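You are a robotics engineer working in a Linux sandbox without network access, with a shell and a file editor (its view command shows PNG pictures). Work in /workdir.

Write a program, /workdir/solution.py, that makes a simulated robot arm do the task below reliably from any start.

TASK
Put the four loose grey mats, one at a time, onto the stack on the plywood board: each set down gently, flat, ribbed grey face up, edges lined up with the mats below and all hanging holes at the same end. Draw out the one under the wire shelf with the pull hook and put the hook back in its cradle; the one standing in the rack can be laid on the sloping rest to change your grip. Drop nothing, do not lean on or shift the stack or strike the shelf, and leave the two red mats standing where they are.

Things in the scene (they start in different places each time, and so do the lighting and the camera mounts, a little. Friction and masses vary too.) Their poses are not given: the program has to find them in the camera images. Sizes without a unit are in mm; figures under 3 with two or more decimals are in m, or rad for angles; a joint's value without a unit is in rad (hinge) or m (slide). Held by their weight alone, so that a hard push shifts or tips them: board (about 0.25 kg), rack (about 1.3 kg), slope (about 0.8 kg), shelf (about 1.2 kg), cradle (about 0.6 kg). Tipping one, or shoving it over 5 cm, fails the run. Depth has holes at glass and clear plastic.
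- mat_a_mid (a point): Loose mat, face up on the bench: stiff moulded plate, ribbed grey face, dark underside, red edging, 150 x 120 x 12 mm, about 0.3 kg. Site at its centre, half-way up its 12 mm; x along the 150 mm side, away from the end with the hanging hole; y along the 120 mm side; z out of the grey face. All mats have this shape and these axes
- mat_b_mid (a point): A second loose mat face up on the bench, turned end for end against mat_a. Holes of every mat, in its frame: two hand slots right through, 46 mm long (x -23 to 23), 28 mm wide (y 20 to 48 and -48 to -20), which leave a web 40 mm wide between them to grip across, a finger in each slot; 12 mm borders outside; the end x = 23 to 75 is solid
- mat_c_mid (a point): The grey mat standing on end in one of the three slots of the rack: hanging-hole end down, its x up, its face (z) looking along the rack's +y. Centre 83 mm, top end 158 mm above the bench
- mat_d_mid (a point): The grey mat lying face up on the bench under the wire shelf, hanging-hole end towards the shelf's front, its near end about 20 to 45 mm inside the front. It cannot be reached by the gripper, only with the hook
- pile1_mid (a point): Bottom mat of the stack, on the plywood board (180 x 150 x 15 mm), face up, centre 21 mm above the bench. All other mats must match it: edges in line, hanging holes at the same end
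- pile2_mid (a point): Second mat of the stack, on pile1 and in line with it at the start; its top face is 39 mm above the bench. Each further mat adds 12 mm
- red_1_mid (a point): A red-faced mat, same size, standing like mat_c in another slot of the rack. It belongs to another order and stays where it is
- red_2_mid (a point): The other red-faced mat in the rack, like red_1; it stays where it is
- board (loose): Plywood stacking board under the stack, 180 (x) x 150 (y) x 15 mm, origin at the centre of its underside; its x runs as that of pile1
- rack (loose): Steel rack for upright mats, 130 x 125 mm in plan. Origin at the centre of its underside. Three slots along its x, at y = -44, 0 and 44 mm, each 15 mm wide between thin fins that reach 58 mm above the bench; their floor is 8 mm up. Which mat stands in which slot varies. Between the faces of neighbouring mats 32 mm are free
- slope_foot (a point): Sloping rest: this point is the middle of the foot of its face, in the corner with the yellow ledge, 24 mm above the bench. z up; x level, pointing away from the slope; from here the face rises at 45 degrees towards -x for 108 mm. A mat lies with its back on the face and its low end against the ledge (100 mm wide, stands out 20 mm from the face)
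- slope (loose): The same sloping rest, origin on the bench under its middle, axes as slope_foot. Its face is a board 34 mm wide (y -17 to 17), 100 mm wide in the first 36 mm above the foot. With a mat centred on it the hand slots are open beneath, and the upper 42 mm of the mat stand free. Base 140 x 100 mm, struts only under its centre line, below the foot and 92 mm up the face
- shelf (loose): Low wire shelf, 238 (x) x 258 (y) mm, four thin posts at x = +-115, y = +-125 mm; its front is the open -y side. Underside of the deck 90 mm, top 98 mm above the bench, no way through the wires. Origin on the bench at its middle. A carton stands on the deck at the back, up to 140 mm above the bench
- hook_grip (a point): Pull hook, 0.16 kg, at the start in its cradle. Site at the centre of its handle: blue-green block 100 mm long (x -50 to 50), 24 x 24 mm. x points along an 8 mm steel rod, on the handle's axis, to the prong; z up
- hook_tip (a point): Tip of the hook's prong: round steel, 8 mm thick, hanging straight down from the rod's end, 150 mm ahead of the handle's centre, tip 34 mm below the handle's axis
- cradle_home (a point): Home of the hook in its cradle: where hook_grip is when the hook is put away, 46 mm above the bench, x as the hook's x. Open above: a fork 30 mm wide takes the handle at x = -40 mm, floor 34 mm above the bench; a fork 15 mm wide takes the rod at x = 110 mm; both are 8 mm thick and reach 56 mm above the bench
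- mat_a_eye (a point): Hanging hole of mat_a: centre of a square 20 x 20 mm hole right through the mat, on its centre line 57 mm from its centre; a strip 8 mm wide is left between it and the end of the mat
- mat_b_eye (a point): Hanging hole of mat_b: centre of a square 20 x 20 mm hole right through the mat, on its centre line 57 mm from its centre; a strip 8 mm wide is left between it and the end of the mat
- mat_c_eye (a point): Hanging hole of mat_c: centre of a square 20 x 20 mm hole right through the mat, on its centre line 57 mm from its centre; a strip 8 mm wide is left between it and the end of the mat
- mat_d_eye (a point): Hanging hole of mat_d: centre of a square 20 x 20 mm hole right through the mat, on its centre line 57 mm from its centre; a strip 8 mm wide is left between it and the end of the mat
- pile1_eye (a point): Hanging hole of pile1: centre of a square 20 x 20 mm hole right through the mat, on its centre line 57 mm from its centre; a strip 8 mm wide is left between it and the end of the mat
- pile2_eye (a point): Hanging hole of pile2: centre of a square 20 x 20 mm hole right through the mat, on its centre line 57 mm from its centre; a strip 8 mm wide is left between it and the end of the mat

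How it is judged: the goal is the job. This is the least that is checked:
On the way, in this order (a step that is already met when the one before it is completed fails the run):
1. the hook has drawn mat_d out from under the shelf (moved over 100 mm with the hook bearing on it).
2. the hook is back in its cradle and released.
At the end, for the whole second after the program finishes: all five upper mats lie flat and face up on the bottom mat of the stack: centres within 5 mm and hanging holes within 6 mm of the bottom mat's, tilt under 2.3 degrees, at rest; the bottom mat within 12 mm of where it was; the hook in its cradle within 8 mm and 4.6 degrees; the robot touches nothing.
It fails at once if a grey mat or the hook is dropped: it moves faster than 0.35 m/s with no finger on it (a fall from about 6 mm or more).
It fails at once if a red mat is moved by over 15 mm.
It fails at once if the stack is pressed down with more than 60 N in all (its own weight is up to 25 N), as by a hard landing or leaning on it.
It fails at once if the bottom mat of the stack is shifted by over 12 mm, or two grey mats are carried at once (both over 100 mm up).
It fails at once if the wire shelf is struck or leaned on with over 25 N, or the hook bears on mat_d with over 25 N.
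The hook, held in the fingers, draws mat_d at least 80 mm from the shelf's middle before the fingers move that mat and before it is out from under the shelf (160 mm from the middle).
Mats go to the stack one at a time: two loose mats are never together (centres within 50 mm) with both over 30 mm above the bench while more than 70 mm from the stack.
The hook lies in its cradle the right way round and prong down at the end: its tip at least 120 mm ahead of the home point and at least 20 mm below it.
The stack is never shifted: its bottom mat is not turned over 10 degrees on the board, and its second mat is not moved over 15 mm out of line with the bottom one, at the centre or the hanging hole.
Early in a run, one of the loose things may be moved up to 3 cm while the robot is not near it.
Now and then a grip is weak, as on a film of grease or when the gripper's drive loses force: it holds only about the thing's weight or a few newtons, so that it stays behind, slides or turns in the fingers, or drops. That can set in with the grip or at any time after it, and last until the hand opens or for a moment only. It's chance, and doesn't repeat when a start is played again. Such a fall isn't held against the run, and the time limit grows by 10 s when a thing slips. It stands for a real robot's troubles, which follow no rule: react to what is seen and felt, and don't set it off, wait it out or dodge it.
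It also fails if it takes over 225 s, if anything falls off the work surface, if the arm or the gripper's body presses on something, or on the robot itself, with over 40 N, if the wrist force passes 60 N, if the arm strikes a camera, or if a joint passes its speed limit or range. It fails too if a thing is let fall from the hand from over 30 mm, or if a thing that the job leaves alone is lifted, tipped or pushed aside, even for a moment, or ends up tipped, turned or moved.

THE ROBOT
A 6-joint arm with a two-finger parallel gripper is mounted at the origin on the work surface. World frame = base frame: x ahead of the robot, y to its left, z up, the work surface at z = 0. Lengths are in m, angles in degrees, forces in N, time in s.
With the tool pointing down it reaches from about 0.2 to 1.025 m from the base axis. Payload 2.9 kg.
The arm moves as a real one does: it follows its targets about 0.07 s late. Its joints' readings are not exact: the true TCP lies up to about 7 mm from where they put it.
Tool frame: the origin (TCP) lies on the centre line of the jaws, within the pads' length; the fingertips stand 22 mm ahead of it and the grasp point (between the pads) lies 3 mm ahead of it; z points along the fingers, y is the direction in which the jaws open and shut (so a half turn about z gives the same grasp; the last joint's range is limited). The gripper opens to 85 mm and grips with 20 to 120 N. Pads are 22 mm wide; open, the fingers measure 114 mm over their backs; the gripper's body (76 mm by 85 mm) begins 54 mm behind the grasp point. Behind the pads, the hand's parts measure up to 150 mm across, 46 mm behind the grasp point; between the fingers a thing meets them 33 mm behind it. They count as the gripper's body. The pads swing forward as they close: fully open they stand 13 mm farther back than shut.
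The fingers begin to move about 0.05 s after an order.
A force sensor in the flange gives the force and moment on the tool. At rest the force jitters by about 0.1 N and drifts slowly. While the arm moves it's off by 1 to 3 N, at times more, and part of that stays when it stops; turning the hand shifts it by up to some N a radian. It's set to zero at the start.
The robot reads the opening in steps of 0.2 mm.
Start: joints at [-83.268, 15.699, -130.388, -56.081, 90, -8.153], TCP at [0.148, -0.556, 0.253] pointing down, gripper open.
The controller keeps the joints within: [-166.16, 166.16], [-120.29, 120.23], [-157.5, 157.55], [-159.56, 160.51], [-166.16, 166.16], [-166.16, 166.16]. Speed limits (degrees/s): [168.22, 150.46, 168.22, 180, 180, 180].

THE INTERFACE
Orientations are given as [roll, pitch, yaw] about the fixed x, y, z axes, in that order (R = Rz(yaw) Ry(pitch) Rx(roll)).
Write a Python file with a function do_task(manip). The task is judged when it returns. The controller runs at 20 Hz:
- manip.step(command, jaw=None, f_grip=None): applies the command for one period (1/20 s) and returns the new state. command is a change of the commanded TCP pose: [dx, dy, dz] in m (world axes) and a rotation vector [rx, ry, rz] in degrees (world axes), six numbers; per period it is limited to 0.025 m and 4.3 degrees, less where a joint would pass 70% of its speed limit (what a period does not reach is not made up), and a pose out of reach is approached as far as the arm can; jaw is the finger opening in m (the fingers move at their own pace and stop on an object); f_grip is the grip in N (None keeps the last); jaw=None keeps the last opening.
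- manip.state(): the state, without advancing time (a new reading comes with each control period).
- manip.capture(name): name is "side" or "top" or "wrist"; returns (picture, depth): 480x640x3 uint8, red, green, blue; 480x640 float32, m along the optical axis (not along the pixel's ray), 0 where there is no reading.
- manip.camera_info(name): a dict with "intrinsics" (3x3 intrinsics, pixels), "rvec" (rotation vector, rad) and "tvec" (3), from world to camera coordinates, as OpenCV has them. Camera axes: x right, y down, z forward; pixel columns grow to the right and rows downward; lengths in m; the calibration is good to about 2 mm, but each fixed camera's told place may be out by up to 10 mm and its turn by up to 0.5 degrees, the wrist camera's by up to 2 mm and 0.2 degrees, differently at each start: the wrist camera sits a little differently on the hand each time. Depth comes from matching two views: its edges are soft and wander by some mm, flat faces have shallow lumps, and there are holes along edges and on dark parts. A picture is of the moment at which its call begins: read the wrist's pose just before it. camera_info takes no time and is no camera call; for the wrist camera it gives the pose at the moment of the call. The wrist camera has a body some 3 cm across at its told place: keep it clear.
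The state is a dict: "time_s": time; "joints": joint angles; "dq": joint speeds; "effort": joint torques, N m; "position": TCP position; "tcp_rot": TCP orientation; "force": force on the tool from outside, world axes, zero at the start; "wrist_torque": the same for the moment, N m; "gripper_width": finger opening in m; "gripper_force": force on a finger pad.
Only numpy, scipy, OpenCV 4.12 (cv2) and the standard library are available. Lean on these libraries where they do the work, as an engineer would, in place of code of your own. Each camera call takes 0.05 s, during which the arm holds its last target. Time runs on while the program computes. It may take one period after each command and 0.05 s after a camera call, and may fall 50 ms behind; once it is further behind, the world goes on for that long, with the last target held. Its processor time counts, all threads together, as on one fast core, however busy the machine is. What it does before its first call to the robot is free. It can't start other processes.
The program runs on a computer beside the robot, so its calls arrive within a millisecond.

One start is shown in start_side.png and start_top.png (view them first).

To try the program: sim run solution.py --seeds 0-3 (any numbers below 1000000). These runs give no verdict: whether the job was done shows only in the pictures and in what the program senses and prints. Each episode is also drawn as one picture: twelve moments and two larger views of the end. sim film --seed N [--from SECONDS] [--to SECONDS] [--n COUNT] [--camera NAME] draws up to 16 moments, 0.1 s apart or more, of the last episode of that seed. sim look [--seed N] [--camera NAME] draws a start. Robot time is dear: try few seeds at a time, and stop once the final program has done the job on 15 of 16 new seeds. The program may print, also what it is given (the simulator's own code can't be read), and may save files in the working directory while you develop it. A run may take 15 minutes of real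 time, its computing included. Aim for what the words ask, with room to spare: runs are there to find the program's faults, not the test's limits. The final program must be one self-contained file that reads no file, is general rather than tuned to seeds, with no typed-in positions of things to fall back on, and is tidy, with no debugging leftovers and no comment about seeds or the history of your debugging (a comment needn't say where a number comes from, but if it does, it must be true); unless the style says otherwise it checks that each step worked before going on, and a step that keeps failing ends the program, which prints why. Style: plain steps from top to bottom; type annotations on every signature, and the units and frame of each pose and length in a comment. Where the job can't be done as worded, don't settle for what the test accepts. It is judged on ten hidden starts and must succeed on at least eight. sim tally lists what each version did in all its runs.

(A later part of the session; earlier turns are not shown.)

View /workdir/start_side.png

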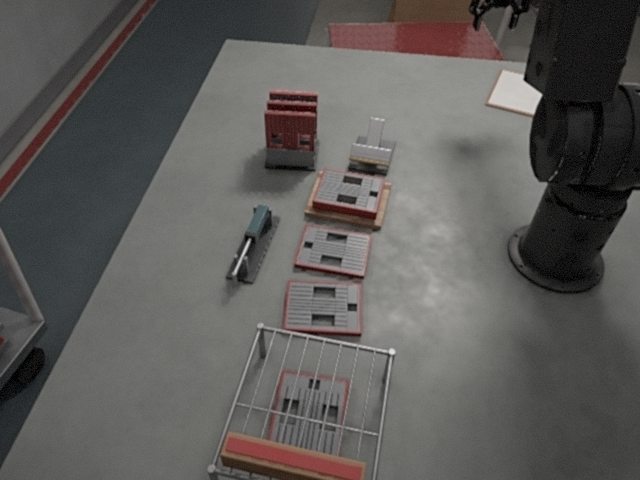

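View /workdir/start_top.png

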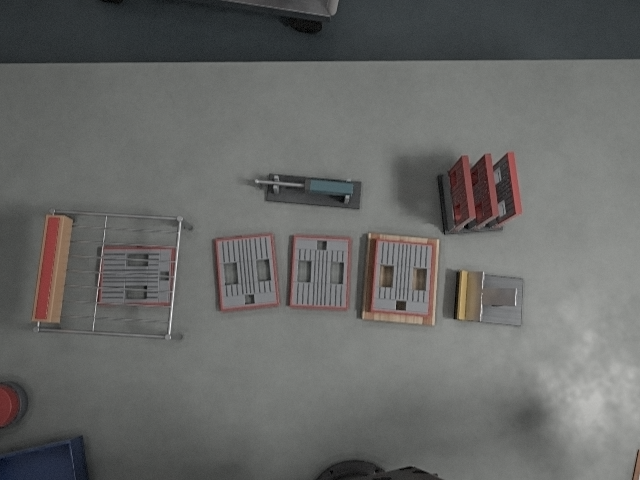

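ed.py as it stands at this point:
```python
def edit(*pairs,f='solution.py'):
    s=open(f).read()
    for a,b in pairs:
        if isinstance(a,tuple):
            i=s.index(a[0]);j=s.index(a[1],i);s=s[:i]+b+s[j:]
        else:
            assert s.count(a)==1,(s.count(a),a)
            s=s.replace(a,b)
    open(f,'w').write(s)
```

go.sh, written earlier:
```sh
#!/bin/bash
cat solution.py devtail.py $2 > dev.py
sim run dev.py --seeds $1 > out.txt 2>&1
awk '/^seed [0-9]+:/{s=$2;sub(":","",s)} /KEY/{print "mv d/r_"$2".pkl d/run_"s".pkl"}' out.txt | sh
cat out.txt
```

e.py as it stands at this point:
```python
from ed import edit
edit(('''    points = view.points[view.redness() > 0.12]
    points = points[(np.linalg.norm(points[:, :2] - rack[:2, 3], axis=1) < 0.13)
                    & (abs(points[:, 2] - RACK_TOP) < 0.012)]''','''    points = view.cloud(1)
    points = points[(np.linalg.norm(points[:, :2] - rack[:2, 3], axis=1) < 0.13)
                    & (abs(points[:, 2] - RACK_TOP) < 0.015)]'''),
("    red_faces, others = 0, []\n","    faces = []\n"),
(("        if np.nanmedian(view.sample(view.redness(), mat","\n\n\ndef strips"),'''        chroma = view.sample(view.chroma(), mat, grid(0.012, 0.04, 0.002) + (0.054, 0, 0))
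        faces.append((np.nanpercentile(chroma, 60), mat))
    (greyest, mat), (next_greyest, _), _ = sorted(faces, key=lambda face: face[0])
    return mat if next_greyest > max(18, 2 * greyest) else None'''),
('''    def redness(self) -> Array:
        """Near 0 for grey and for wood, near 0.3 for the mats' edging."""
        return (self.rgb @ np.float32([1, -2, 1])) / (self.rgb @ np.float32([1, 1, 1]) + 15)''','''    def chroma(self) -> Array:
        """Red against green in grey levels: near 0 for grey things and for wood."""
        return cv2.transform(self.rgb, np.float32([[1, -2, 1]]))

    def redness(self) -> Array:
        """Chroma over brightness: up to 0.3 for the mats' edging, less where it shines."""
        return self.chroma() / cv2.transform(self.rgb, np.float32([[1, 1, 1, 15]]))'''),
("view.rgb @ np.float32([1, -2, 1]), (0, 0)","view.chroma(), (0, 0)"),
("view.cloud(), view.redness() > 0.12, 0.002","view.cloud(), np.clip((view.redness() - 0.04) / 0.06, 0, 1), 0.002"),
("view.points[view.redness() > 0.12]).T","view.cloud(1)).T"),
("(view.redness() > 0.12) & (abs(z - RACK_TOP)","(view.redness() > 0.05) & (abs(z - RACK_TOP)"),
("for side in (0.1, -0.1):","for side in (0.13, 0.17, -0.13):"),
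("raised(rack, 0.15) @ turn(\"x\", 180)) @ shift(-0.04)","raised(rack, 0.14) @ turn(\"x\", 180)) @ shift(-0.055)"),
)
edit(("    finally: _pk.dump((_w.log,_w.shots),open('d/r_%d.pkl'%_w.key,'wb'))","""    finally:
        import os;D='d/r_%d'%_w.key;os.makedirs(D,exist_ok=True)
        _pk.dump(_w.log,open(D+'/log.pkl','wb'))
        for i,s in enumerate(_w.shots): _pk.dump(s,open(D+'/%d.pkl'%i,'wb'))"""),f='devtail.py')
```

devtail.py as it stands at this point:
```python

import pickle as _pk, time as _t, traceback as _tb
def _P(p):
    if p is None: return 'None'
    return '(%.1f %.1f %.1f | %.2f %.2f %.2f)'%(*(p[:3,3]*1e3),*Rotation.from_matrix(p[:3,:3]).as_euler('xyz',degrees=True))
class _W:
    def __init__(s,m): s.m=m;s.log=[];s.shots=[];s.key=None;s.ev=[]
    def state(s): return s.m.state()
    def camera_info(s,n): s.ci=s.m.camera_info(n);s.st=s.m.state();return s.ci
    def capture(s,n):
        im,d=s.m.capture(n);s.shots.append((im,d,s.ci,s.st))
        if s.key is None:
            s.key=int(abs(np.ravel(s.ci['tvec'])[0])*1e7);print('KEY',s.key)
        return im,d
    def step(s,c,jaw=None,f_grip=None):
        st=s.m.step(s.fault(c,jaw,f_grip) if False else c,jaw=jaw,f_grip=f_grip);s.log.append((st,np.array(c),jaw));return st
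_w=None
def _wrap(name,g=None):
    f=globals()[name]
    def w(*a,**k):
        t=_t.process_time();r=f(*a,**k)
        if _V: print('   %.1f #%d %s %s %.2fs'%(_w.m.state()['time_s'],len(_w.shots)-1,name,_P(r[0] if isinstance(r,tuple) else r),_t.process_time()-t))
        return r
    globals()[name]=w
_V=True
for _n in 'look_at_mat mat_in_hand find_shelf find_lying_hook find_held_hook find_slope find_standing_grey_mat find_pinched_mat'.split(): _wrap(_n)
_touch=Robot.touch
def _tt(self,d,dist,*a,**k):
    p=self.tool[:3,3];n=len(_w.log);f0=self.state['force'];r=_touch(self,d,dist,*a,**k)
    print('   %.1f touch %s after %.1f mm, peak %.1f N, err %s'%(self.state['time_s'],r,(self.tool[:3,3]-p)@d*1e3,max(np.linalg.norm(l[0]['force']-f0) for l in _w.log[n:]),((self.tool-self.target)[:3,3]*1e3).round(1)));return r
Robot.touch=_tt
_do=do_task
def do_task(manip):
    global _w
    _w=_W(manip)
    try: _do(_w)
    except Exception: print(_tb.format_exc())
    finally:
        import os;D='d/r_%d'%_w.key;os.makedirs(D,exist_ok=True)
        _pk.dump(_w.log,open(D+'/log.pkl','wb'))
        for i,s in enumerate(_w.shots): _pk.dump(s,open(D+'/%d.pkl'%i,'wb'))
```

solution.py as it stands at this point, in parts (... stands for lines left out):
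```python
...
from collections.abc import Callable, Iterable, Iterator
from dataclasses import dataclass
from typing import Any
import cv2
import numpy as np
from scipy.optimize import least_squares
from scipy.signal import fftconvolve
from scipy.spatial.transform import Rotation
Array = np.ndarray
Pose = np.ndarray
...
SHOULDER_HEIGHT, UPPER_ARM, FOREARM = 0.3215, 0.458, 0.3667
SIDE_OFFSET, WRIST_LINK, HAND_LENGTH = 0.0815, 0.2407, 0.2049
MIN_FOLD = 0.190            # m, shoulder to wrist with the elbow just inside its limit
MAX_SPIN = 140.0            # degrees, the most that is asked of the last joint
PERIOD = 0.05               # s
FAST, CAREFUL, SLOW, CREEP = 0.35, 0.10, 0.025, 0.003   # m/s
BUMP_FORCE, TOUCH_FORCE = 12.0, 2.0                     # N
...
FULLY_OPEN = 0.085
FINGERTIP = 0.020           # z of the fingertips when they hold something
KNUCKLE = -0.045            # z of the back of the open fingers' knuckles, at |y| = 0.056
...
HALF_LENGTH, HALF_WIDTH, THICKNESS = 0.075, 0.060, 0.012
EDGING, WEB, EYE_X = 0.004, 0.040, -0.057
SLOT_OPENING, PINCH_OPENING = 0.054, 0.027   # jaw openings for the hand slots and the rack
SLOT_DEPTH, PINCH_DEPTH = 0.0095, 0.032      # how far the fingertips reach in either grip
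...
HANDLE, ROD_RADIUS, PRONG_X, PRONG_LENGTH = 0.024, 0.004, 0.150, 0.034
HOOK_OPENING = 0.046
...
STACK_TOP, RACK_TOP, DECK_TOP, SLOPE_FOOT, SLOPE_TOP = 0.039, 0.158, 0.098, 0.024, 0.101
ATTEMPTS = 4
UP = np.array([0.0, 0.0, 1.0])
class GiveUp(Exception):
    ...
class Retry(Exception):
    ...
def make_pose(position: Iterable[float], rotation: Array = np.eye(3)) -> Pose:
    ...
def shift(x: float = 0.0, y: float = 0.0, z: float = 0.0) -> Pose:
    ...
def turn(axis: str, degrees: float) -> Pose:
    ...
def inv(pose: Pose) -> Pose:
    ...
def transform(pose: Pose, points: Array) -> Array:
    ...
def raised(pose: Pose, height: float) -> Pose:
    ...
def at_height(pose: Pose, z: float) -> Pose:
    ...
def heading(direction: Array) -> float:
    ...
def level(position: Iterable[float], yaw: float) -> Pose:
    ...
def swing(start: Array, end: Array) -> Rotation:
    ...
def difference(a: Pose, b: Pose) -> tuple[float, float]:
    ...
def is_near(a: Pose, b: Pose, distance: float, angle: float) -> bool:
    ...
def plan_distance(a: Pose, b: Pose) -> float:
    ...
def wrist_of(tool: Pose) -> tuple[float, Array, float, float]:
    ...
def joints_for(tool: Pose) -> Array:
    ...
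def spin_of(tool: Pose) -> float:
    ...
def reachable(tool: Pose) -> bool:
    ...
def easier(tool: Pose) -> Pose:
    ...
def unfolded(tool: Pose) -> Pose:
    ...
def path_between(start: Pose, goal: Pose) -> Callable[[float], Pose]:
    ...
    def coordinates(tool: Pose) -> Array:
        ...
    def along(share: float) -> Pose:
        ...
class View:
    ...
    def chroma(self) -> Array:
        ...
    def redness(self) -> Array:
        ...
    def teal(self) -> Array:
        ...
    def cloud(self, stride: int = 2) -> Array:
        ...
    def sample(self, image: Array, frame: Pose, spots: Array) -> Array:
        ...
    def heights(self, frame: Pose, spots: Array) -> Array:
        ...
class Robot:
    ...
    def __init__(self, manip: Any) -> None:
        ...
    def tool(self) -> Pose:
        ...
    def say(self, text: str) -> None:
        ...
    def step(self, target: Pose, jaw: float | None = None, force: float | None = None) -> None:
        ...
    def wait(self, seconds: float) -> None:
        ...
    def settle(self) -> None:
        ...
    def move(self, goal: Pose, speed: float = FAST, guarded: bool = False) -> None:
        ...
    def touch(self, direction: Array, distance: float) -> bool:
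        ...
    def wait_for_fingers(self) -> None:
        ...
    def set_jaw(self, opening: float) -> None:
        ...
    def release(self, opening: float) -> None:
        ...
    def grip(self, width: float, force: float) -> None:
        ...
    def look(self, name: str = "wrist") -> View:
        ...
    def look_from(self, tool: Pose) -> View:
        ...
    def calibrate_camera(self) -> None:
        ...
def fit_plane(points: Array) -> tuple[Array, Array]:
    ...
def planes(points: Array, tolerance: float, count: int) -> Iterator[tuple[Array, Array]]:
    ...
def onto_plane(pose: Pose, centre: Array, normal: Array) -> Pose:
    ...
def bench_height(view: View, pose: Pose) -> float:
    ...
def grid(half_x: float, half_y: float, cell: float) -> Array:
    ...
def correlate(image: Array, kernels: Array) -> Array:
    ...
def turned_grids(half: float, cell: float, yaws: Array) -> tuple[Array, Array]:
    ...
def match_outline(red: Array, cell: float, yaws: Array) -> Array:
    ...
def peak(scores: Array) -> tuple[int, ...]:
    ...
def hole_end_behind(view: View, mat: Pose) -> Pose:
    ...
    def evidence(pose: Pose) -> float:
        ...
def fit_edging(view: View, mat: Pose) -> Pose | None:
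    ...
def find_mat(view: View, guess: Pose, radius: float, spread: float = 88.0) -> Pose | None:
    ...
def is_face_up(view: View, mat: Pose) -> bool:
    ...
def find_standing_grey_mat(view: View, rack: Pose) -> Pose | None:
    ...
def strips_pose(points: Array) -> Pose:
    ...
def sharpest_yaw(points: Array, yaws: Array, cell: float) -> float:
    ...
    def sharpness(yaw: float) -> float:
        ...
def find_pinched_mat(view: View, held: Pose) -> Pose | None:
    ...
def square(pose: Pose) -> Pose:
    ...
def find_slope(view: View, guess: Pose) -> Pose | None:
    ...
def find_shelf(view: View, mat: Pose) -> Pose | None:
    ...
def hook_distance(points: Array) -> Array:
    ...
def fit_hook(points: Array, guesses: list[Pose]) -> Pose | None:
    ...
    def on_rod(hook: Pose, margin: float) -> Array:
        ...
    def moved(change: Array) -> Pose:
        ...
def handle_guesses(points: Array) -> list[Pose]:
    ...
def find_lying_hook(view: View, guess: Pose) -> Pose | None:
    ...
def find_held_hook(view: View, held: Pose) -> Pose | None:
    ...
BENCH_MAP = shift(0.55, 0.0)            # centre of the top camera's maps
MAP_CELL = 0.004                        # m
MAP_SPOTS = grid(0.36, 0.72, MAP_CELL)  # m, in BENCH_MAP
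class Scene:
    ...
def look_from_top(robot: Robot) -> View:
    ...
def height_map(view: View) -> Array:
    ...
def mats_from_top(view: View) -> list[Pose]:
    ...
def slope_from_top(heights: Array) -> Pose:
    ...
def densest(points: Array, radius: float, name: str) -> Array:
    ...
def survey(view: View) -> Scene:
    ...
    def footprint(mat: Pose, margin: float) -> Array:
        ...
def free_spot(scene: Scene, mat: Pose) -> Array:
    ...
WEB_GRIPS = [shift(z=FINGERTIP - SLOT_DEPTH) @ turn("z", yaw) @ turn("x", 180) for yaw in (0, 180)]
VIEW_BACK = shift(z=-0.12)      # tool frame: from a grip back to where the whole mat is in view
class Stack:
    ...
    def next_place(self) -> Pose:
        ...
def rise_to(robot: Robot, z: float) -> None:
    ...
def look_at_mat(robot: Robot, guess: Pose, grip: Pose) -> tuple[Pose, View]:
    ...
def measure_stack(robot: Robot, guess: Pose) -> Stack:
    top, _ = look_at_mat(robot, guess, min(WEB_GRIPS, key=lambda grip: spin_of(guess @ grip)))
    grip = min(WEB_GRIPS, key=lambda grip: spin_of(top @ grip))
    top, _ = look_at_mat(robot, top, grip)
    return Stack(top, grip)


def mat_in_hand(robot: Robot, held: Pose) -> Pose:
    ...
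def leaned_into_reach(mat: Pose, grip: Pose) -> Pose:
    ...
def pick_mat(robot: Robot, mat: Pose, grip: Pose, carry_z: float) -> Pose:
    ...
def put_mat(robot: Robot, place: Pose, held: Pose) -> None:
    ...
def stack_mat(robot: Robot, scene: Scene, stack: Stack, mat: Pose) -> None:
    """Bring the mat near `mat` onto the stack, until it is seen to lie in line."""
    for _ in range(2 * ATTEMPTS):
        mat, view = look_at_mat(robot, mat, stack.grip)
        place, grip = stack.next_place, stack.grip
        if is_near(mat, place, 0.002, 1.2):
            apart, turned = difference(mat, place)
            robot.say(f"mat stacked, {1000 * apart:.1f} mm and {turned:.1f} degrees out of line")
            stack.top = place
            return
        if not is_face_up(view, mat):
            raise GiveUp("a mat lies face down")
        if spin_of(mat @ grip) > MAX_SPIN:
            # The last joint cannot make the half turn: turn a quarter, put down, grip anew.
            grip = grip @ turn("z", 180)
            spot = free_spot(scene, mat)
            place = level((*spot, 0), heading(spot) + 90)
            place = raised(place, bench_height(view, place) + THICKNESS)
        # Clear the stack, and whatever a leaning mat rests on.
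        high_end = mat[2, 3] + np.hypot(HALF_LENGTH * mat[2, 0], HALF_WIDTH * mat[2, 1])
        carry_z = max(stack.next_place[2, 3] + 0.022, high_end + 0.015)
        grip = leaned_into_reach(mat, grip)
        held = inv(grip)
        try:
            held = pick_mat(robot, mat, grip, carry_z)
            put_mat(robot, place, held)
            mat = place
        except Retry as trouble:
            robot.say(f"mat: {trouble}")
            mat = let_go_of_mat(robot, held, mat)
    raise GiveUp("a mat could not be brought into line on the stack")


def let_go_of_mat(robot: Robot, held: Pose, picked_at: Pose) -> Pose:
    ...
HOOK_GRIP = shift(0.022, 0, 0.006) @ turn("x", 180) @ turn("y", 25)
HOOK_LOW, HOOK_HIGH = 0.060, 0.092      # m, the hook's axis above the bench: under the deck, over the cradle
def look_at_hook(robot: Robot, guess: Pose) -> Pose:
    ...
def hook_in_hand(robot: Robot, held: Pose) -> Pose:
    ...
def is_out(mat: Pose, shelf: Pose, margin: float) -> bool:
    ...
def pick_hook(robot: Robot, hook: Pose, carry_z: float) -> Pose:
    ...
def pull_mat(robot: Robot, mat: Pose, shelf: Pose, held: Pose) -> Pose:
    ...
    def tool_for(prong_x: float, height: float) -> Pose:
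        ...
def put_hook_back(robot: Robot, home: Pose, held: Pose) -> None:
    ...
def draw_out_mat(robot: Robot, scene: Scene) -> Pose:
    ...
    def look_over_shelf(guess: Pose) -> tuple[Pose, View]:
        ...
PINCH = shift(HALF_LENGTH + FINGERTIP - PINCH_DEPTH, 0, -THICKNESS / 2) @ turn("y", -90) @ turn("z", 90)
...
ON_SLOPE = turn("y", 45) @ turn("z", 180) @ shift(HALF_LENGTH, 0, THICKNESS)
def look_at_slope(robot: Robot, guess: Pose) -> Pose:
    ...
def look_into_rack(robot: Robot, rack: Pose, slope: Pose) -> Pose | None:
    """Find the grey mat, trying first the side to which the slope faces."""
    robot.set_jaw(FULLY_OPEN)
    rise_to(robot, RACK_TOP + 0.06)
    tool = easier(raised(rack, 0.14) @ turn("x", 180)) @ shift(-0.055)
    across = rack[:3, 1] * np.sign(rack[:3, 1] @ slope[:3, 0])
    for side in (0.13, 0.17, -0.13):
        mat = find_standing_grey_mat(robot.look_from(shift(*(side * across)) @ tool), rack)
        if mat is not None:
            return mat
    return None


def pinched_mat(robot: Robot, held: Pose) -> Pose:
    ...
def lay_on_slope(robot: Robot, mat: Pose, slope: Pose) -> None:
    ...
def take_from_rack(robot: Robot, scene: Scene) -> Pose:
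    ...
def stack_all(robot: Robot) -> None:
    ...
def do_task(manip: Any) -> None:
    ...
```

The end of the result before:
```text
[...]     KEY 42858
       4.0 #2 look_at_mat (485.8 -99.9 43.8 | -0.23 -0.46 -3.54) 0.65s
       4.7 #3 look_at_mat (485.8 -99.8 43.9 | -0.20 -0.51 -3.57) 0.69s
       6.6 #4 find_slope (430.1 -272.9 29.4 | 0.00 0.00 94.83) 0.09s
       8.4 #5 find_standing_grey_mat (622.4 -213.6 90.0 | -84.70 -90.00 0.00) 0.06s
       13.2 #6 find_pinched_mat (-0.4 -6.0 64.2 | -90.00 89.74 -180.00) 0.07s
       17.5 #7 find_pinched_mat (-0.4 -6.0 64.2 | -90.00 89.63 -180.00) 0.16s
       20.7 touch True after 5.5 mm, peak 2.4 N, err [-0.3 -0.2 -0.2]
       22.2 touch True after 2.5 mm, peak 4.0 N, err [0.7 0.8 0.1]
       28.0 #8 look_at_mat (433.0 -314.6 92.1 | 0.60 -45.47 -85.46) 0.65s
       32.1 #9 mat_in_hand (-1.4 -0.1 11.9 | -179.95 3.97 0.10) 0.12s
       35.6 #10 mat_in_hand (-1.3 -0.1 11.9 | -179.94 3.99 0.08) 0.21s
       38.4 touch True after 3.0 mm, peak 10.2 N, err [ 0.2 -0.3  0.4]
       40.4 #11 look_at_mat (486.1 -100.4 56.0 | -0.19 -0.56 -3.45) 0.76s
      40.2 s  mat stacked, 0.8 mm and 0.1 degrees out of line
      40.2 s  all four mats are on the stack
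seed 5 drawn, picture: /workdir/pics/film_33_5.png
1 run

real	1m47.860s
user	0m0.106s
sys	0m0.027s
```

```bash
cd /workdir; sim film --seed 5 --from 11 --to 37 --n 16 --camera side; cat > sh.py <<'E'
import sys,pickle,cv2,numpy as np
seed=sys.argv[1];ks=sys.argv[2:]
ims=[]
for k in ks:
    s=pickle.load(open(f'd/run_{seed}/{k}.pkl','rb'));im=s[0][...,::-1].copy();cv2.putText(im,f"#{k} {s[3]['time_s']:.1f}",(5,20),0,.7,(0,255,255),2);ims.append(im)
while len(ims)%3: ims.append(ims[0]*0)
cv2.imwrite('m.png',np.vstack([np.hstack(ims[i:i+3]) for i in range(0,len(ims),3)]))
E
python3 sh.py 5 5 6 7 8 9 11; ls -t pics | head -1
```

View /workdir/m.png

```text
picture: /workdir/pics/part_0_5.png
part_0_5.png
```

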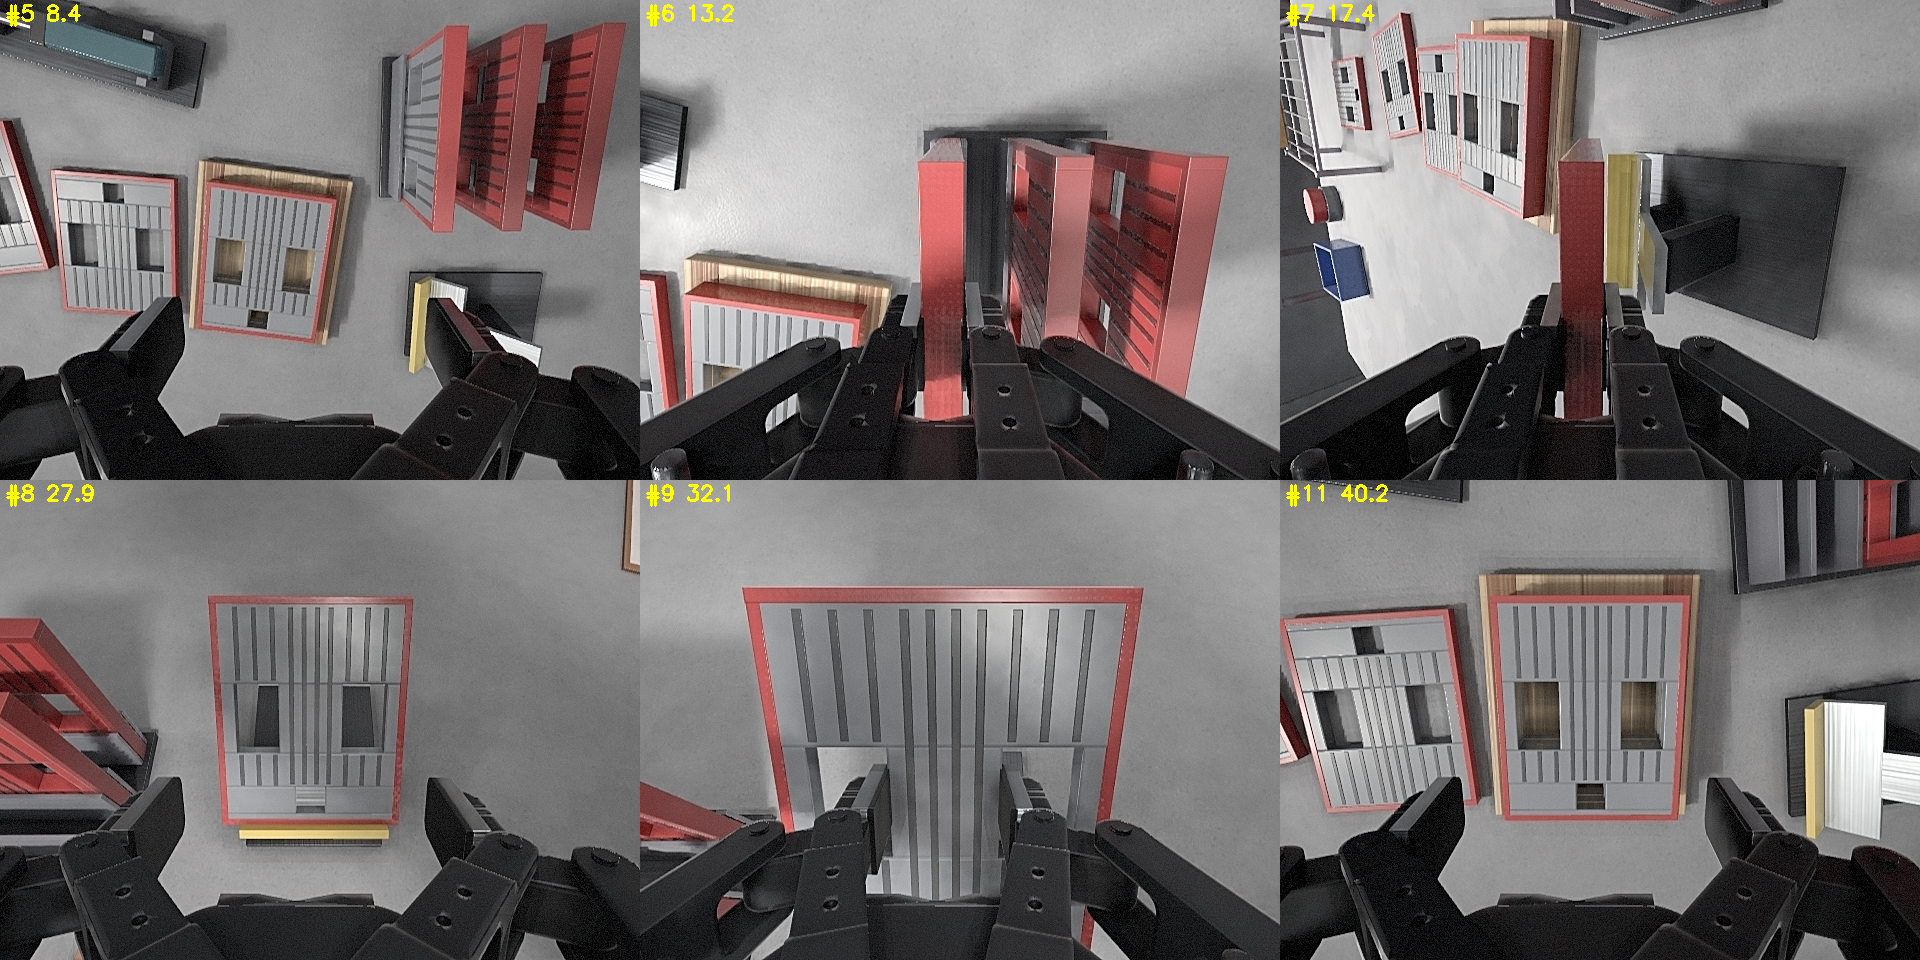

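```bash
cd /workdir; cat > e.py <<'E'
from ed import edit
edit(("for side in (0.13, 0.17, -0.13):","for side in (0.11, 0.145, -0.11):"),
("raised(rack, 0.14) @ turn(\"x\", 180)) @ shift(-0.055)","raised(rack, 0.15) @ turn(\"x\", 180)) @ shift(-0.04)"),
("high_end + 0.015)\n","""high_end + 0.015)
        if plan_distance(mat, scene.rack) < 0.25 and plan_distance(mat, stack.top) > 0.05:
            carry_z = max(carry_z, RACK_TOP + 0.035)
"""),
("    top, _ = look_at_mat(robot, guess, min(WEB_GRIPS, key=lambda grip: spin_of(guess @ grip)))\n    grip = min(WEB_GRIPS, key=lambda grip: spin_of(top @ grip))\n    top, _ = look_at_mat(robot, top, grip)\n    return Stack(top, grip)",
"    top, _ = look_at_mat(robot, guess, WEB_GRIPS[0])\n    return Stack(top, min(WEB_GRIPS, key=lambda grip: spin_of(top @ grip)))"),
)
edit(("import pickle as _pk,","import warnings;warnings.simplefilter('ignore',UserWarning)\nimport pickle as _pk,"),f='devtail.py')
E
python3 e.py; time ./go.sh 1-4 | grep -v "look_at_mat\|find_lying"
```

```text
seed 1: ran (129.09 s, 2.34 s of it while the program computed)
  peaks (forces smoothed over 0.04 s; joint_speed as a share of its limit): {'wrist_N': 10.19, 'joint_speed': 0.41}
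  printed:
    KEY 42885
       10.1 #4 mat_in_hand (0.1 0.0 11.0 | 179.84 -0.09 -0.01) 0.26s
       12.1 #5 mat_in_hand (0.1 0.0 11.1 | 179.84 -0.07 -0.01) 0.14s
       14.1 touch True after 2.5 mm, peak 8.5 N, err [ 0.1 -0.3  0.3]
      15.9 s  mat stacked, 0.4 mm and 0.1 degrees out of line
       22.0 #8 mat_in_hand (-0.1 -0.0 11.1 | -179.93 0.05 -179.97) 0.12s
       24.7 #9 mat_in_hand (-0.1 -0.1 11.1 | -179.93 0.06 -179.93) 0.23s
       26.7 touch True after 2.1 mm, peak 4.9 N, err [ 0.  -0.6  0.3]
       35.9 #11 mat_in_hand (0.8 -0.2 11.2 | -179.96 -0.09 0.05) 0.14s
       39.2 #12 mat_in_hand (0.7 -0.1 11.2 | -179.97 -0.09 0.09) 0.20s
       41.3 touch True after 2.4 mm, peak 9.3 N, err [ 0.3 -0.3  0.4]
      43.0 s  mat stacked, 0.5 mm and 0.1 degrees out of line
       45.9 #14 find_shelf (495.1 350.7 5.3 | 0.00 0.00 91.61) 0.06s
       52.9 #16 find_held_hook (-24.3 0.0 -4.4 | -179.96 -25.12 -0.12) 0.15s
       55.6 #17 find_held_hook (-24.5 0.1 -4.5 | -179.84 -25.11 -0.21) 0.22s
       57.2 #18 find_held_hook (-24.1 0.6 -4.3 | -179.59 -25.04 -0.41) 0.14s
       66.0 #19 find_held_hook (-24.5 0.2 -4.5 | -179.58 -25.11 -0.12) 0.24s
       67.2 #20 find_held_hook (-24.5 -0.1 -4.4 | -179.93 -25.07 -0.11) 0.15s
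       68.9 #21 find_held_hook (-24.4 0.4 -4.3 | -179.58 -25.04 -0.39) 0.14s
       72.0 touch True after 3.5 mm, peak 6.6 N, err [-0.1 -0.1  0.3]
      75.4 s  mat drawn out, hook back in its cradle
      80.0 s  mat: it slipped out of the fingers
       86.3 #26 mat_in_hand (0.4 -0.1 11.1 | -179.97 -0.14 0.06) 0.15s
       89.2 #27 mat_in_hand (0.3 0.0 11.1 | -179.97 -0.14 0.05) 0.10s
       91.2 touch True after 2.4 mm, peak 8.2 N, err [-0.1 -0.2  0.3]
      93.0 s  mat stacked, 0.5 mm and 0.1 degrees out of line
       94.5 #29 find_slope (447.7 -251.9 28.0 | 0.00 0.00 84.06) 0.05s
       96.2 #30 find_standing_grey_mat (628.9 -294.7 89.0 | -89.80 -90.00 0.00) 0.05s
       101.8 #31 find_pinched_mat (-0.5 -6.0 63.0 | -90.00 89.82 -180.00) 0.04s
       105.8 #32 find_pinched_mat (-0.5 -6.0 63.0 | -90.00 89.81 -180.00) 0.03s
       108.8 touch True after 4.2 mm, peak 3.3 N, err [-0.1 -0.4  0.4]
       110.1 touch True after 2.0 mm, peak 4.0 N, err [ 0.6  1.3 -0.1]
       119.5 #34 mat_in_hand (-0.6 -0.1 10.8 | 179.99 -0.04 -0.06) 0.10s
       123.1 #35 mat_in_hand (-0.6 -0.0 10.8 | 179.99 -0.04 -0.05) 0.19s
       125.9 touch True after 2.1 mm, peak 7.8 N, err [ 0.4 -0.2  0.4]
     127.6 s  mat stacked, 0.3 mm and 0.1 degrees out of line
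     127.6 s  all four mats are on the stack
seed 2: ran (125.51 s, 2.16 s of it while the program computed)
  peaks (forces smoothed over 0.04 s; joint_speed as a share of its limit): {'wrist_N': 8.86, 'joint_speed': 0.41}
  printed:
    KEY 42867
       10.0 #4 mat_in_hand (-0.3 -0.0 11.6 | 179.98 -0.11 0.03) 0.14s
       12.8 #5 mat_in_hand (-0.4 -0.1 11.6 | 179.98 -0.12 0.04) 0.11s
       15.0 touch True after 2.8 mm, peak 8.0 N, err [-0.   0.   0.3]
      16.8 s  mat stacked, 0.5 mm and 0.1 degrees out of line
       22.5 #8 mat_in_hand (-0.4 -0.1 11.4 | 179.93 0.04 -179.93) 0.20s
       25.7 #9 mat_in_hand (-0.4 0.1 11.4 | 179.92 0.05 -179.92) 0.12s
       27.7 touch True after 2.3 mm, peak 4.8 N, err [-0.2  0.   0.3]
       37.0 #11 mat_in_hand (0.4 -0.0 11.6 | 179.91 -0.16 0.08) 0.12s
       40.4 #12 mat_in_hand (0.3 -0.2 11.6 | 179.92 -0.17 0.03) 0.11s
       42.6 touch True after 2.8 mm, peak 8.8 N, err [ 0.1 -0.4  0.3]
      44.4 s  mat stacked, 1.0 mm and 0.0 degrees out of line
       47.7 #14 find_shelf (504.5 357.2 6.3 | 0.00 0.00 93.87) 0.09s
       54.6 #16 find_held_hook (-24.2 -0.1 -3.4 | 179.96 -25.03 0.05) 0.25s
       57.2 #17 find_held_hook (-24.2 -0.4 -3.5 | -179.94 -25.10 0.11) 0.13s
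       58.8 #18 find_held_hook (-24.0 -0.4 -3.4 | 179.63 -25.04 0.29) 0.27s
       67.1 #19 find_held_hook (-24.3 -0.7 -3.5 | 179.83 -25.07 0.34) 0.26s
       68.7 #20 find_held_hook (-24.2 -0.2 -3.5 | -179.75 -25.11 0.05) 0.16s
       70.4 #21 find_held_hook (-24.2 -0.3 -3.5 | -179.67 -25.05 0.16) 0.15s
       73.8 touch True after 4.1 mm, peak 5.8 N, err [ 0.5 -0.3  0.5]
      77.1 s  mat drawn out, hook back in its cradle
       82.3 #25 mat_in_hand (0.3 0.0 11.5 | 179.96 -0.14 0.05) 0.09s
       85.5 #26 mat_in_hand (0.2 -0.1 11.5 | 179.97 -0.13 0.07) 0.09s
       87.7 touch True after 2.8 mm, peak 6.8 N, err [ 0.4 -0.5  0.4]
      89.4 s  mat stacked, 1.1 mm and 0.0 degrees out of line
       90.9 #28 find_slope (443.4 -250.5 29.0 | 0.00 0.00 90.57) 0.05s
       92.7 #29 find_standing_grey_mat (629.9 -308.8 90.0 | -84.40 -90.00 0.00) 0.06s
       98.1 #30 find_pinched_mat (1.6 -6.0 66.1 | -90.00 88.99 -180.00) 0.04s
       101.7 #31 find_pinched_mat (1.5 -6.0 66.0 | -90.00 89.00 -180.00) 0.04s
       105.0 touch True after 5.4 mm, peak 3.7 N, err [ 0.2 -0.4  0.4]
       106.3 touch True after 2.1 mm, peak 5.6 N, err [ 0.4  1.2 -0.2]
       115.9 #33 mat_in_hand (-0.9 -0.1 11.2 | -179.98 -0.09 -0.01) 0.11s
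       119.3 #34 mat_in_hand (-0.9 -0.2 11.2 | -179.97 -0.08 0.02) 0.11s
       122.2 touch True after 2.6 mm, peak 7.6 N, err [ 0.2 -0.2  0.4]
     124.0 s  mat stacked, 0.9 mm and 0.1 degrees out of line
     124.0 s  all four mats are on the stack
seed 3: ran (124.74 s, 2.44 s of it while the program computed)
  peaks (forces smoothed over 0.04 s; joint_speed as a share of its limit): {'wrist_N': 10.43, 'joint_speed': 0.41}
  printed:
    KEY 42869
       10.1 #4 mat_in_hand (-0.1 -0.3 11.4 | 179.94 -0.10 0.03) 0.13s
       11.8 #5 mat_in_hand (-0.1 -0.3 11.4 | 179.95 -0.09 0.02) 0.11s
       14.0 touch True after 2.5 mm, peak 10.8 N, err [-0.  -0.4  0.4]
      15.8 s  mat stacked, 0.5 mm and 0.1 degrees out of line
       21.9 #8 mat_in_hand (-0.2 -0.2 11.3 | -179.95 0.04 -179.98) 0.12s
       24.8 #9 mat_in_hand (-0.3 -0.1 11.3 | -179.95 0.02 -179.95) 0.21s
       26.9 touch True after 2.7 mm, peak 4.2 N, err [ 0.5 -0.3  0.4]
       36.2 #11 mat_in_hand (0.5 -0.1 11.4 | -179.95 -0.13 0.02) 0.14s
       39.6 #12 mat_in_hand (0.5 -0.3 11.4 | -179.98 -0.11 0.01) 0.17s
       41.7 touch True after 2.6 mm, peak 6.3 N, err [ 0.2 -0.2  0.3]
      43.5 s  mat stacked, 0.4 mm and 0.0 degrees out of line
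       46.4 #14 find_shelf (511.7 357.6 5.9 | 0.00 0.00 93.11) 0.06s
       53.4 #16 find_held_hook (-24.5 -0.1 -4.8 | 179.81 -25.21 0.13) 0.15s
       56.0 #17 find_held_hook (-24.5 -0.0 -4.7 | 179.89 -25.17 -0.10) 0.24s
       57.5 #18 find_held_hook (-24.3 0.3 -4.6 | 179.84 -25.14 -0.30) 0.21s
       65.7 #19 find_held_hook (-24.5 -0.3 -4.8 | 179.92 -25.19 0.15) 0.23s
       67.5 #20 find_held_hook (-24.6 -0.2 -4.8 | 179.22 -25.17 0.07) 0.22s
       69.2 #21 find_held_hook (-24.6 -0.2 -4.8 | 179.80 -25.16 0.04) 0.13s
       72.8 touch True after 3.0 mm, peak 3.3 N, err [-0.6  0.1 -0.1]
      76.2 s  mat drawn out, hook back in its cradle
       81.5 #25 mat_in_hand (0.3 -0.0 11.3 | -179.91 -0.08 -0.01) 0.10s
       84.6 #26 mat_in_hand (0.3 -0.2 11.3 | -179.92 -0.10 -0.02) 0.11s
       86.7 touch True after 2.5 mm, peak 6.9 N, err [ 0.3 -0.4  0.3]
      88.5 s  mat stacked, 0.5 mm and 0.0 degrees out of line
       90.0 #28 find_slope (449.9 -272.4 29.0 | 0.00 0.00 87.92) 0.10s
       91.8 #29 find_standing_grey_mat (632.6 -233.0 89.4 | -92.50 -90.00 0.00) 0.05s
       97.0 #30 find_pinched_mat (-0.4 -6.0 63.6 | -90.00 89.83 -180.00) 0.05s
       100.8 #31 find_pinched_mat (-0.2 -6.0 69.6 | -90.00 89.43 -180.00) 0.04s
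       104.0 touch True after 5.2 mm, peak 3.6 N, err [ 0.1 -0.3  0.4]
       105.5 touch True after 2.3 mm, peak 3.7 N, err [0.8 1.  0.1]
       115.0 #33 mat_in_hand (-0.6 -0.2 11.0 | -179.98 -0.05 -0.07) 0.19s
       118.7 #34 mat_in_hand (-0.5 -0.3 11.0 | -179.97 -0.04 -0.07) 0.10s
       121.5 touch True after 2.3 mm, peak 7.3 N, err [ 0.3 -0.3  0.4]
     123.3 s  mat stacked, 0.5 mm and 0.1 degrees out of line
     123.3 s  all four mats are on the stack
seed 4: ran (122.59 s, 2.04 s of it while the program computed)
  peaks (forces smoothed over 0.04 s; joint_speed as a share of its limit): {'wrist_N': 10.31, 'joint_speed': 0.41}
  printed:
    KEY 42896
       10.1 #4 mat_in_hand (-0.0 -0.1 11.5 | -179.99 -0.04 -0.06) 0.14s
       12.9 #5 mat_in_hand (-0.1 -0.1 11.4 | -179.98 -0.06 -0.07) 0.18s
       15.0 touch True after 2.5 mm, peak 9.2 N, err [ 0.2 -0.1  0.4]
      16.8 s  mat stacked, 0.3 mm and 0.0 degrees out of line
       22.6 #8 mat_in_hand (-0.0 0.0 11.4 | -179.91 0.02 -179.99) 0.14s
       25.9 #9 mat_in_hand (-0.1 0.0 11.4 | -179.91 0.03 180.00) 0.14s
       27.9 touch True after 2.4 mm, peak 2.8 N, err [ 0.2 -0.3  0.3]
       37.1 #11 mat_in_hand (0.5 -0.1 11.5 | 180.00 -0.13 0.01) 0.23s
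       40.0 #12 mat_in_hand (0.5 -0.1 11.5 | -179.99 -0.13 -0.04) 0.10s
       42.2 touch True after 2.4 mm, peak 9.1 N, err [ 0.2 -0.6  0.4]
      43.9 s  mat stacked, 0.8 mm and 0.0 degrees out of line
       46.9 #14 find_shelf (505.3 352.3 6.0 | 0.00 0.00 92.02) 0.05s
       54.0 #16 find_held_hook (-24.0 0.6 -4.5 | -179.95 -25.14 -0.42) 0.18s
       56.6 #17 find_held_hook (-24.1 -0.1 -4.6 | 179.91 -25.12 -0.07) 0.27s
       58.0 #18 find_held_hook (-24.0 -0.1 -4.5 | 179.77 -25.07 -0.03) 0.13s
       66.1 #19 find_held_hook (-23.8 0.1 -4.5 | -179.60 -25.12 -0.14) 0.23s
       67.8 #20 find_held_hook (-24.0 0.2 -4.5 | -179.60 -25.07 -0.30) 0.15s
       69.5 #21 find_held_hook (-23.9 -0.3 -4.4 | -179.90 -25.09 0.10) 0.26s
       72.6 touch True after 3.3 mm, peak 6.0 N, err [ 0.4 -0.4  0.4]
      75.9 s  mat drawn out, hook back in its cradle
       81.0 #25 mat_in_hand (0.3 0.0 11.4 | 180.00 -0.03 0.01) 0.13s
       84.2 #26 mat_in_hand (0.3 0.0 11.4 | 180.00 -0.03 0.00) 0.14s
       86.3 touch True after 2.6 mm, peak 7.7 N, err [ 0.5 -0.4  0.5]
      88.1 s  mat stacked, 0.7 mm and 0.0 degrees out of line
       89.7 #28 find_slope (437.4 -269.2 29.0 | 0.00 0.00 90.40) 0.06s
       91.5 #29 find_standing_grey_mat (638.5 -295.9 89.6 | -87.30 -90.00 0.00) 0.05s
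       96.3 #30 find_pinched_mat (-0.4 -6.0 63.5 | -90.00 89.90 -180.00) 0.03s
       99.9 #31 find_pinched_mat (-0.3 -6.0 63.5 | -90.00 89.82 -180.00) 0.05s
       103.0 touch True after 5.0 mm, peak 2.5 N, err [-0.1 -0.3  0.1]
       104.5 touch True after 2.3 mm, peak 3.8 N, err [0.8 0.9 0.1]
       114.1 #33 mat_in_hand (-0.6 0.0 11.1 | -179.96 -0.03 -0.05) 0.11s
       117.3 #34 mat_in_hand (-0.7 -0.1 11.1 | -179.93 -0.00 -0.04) 0.10s
       119.3 touch True after 2.3 mm, peak 5.7 N, err [-0.5  0.   0. ]
     121.0 s  mat stacked, 0.7 mm and 0.1 degrees out of line
     121.0 s  all four mats are on the stack
seed 1 drawn, picture: /workdir/pics/film_37_1.png
seed 2 drawn, picture: /workdir/pics/film_37_2.png
seed 3 drawn, picture: /workdir/pics/film_37_3.png
seed 4 drawn, picture: /workdir/pics/film_37_4.png
4 run

real	5m44.334s
user	0m0.111s
sys	0m0.073s
```

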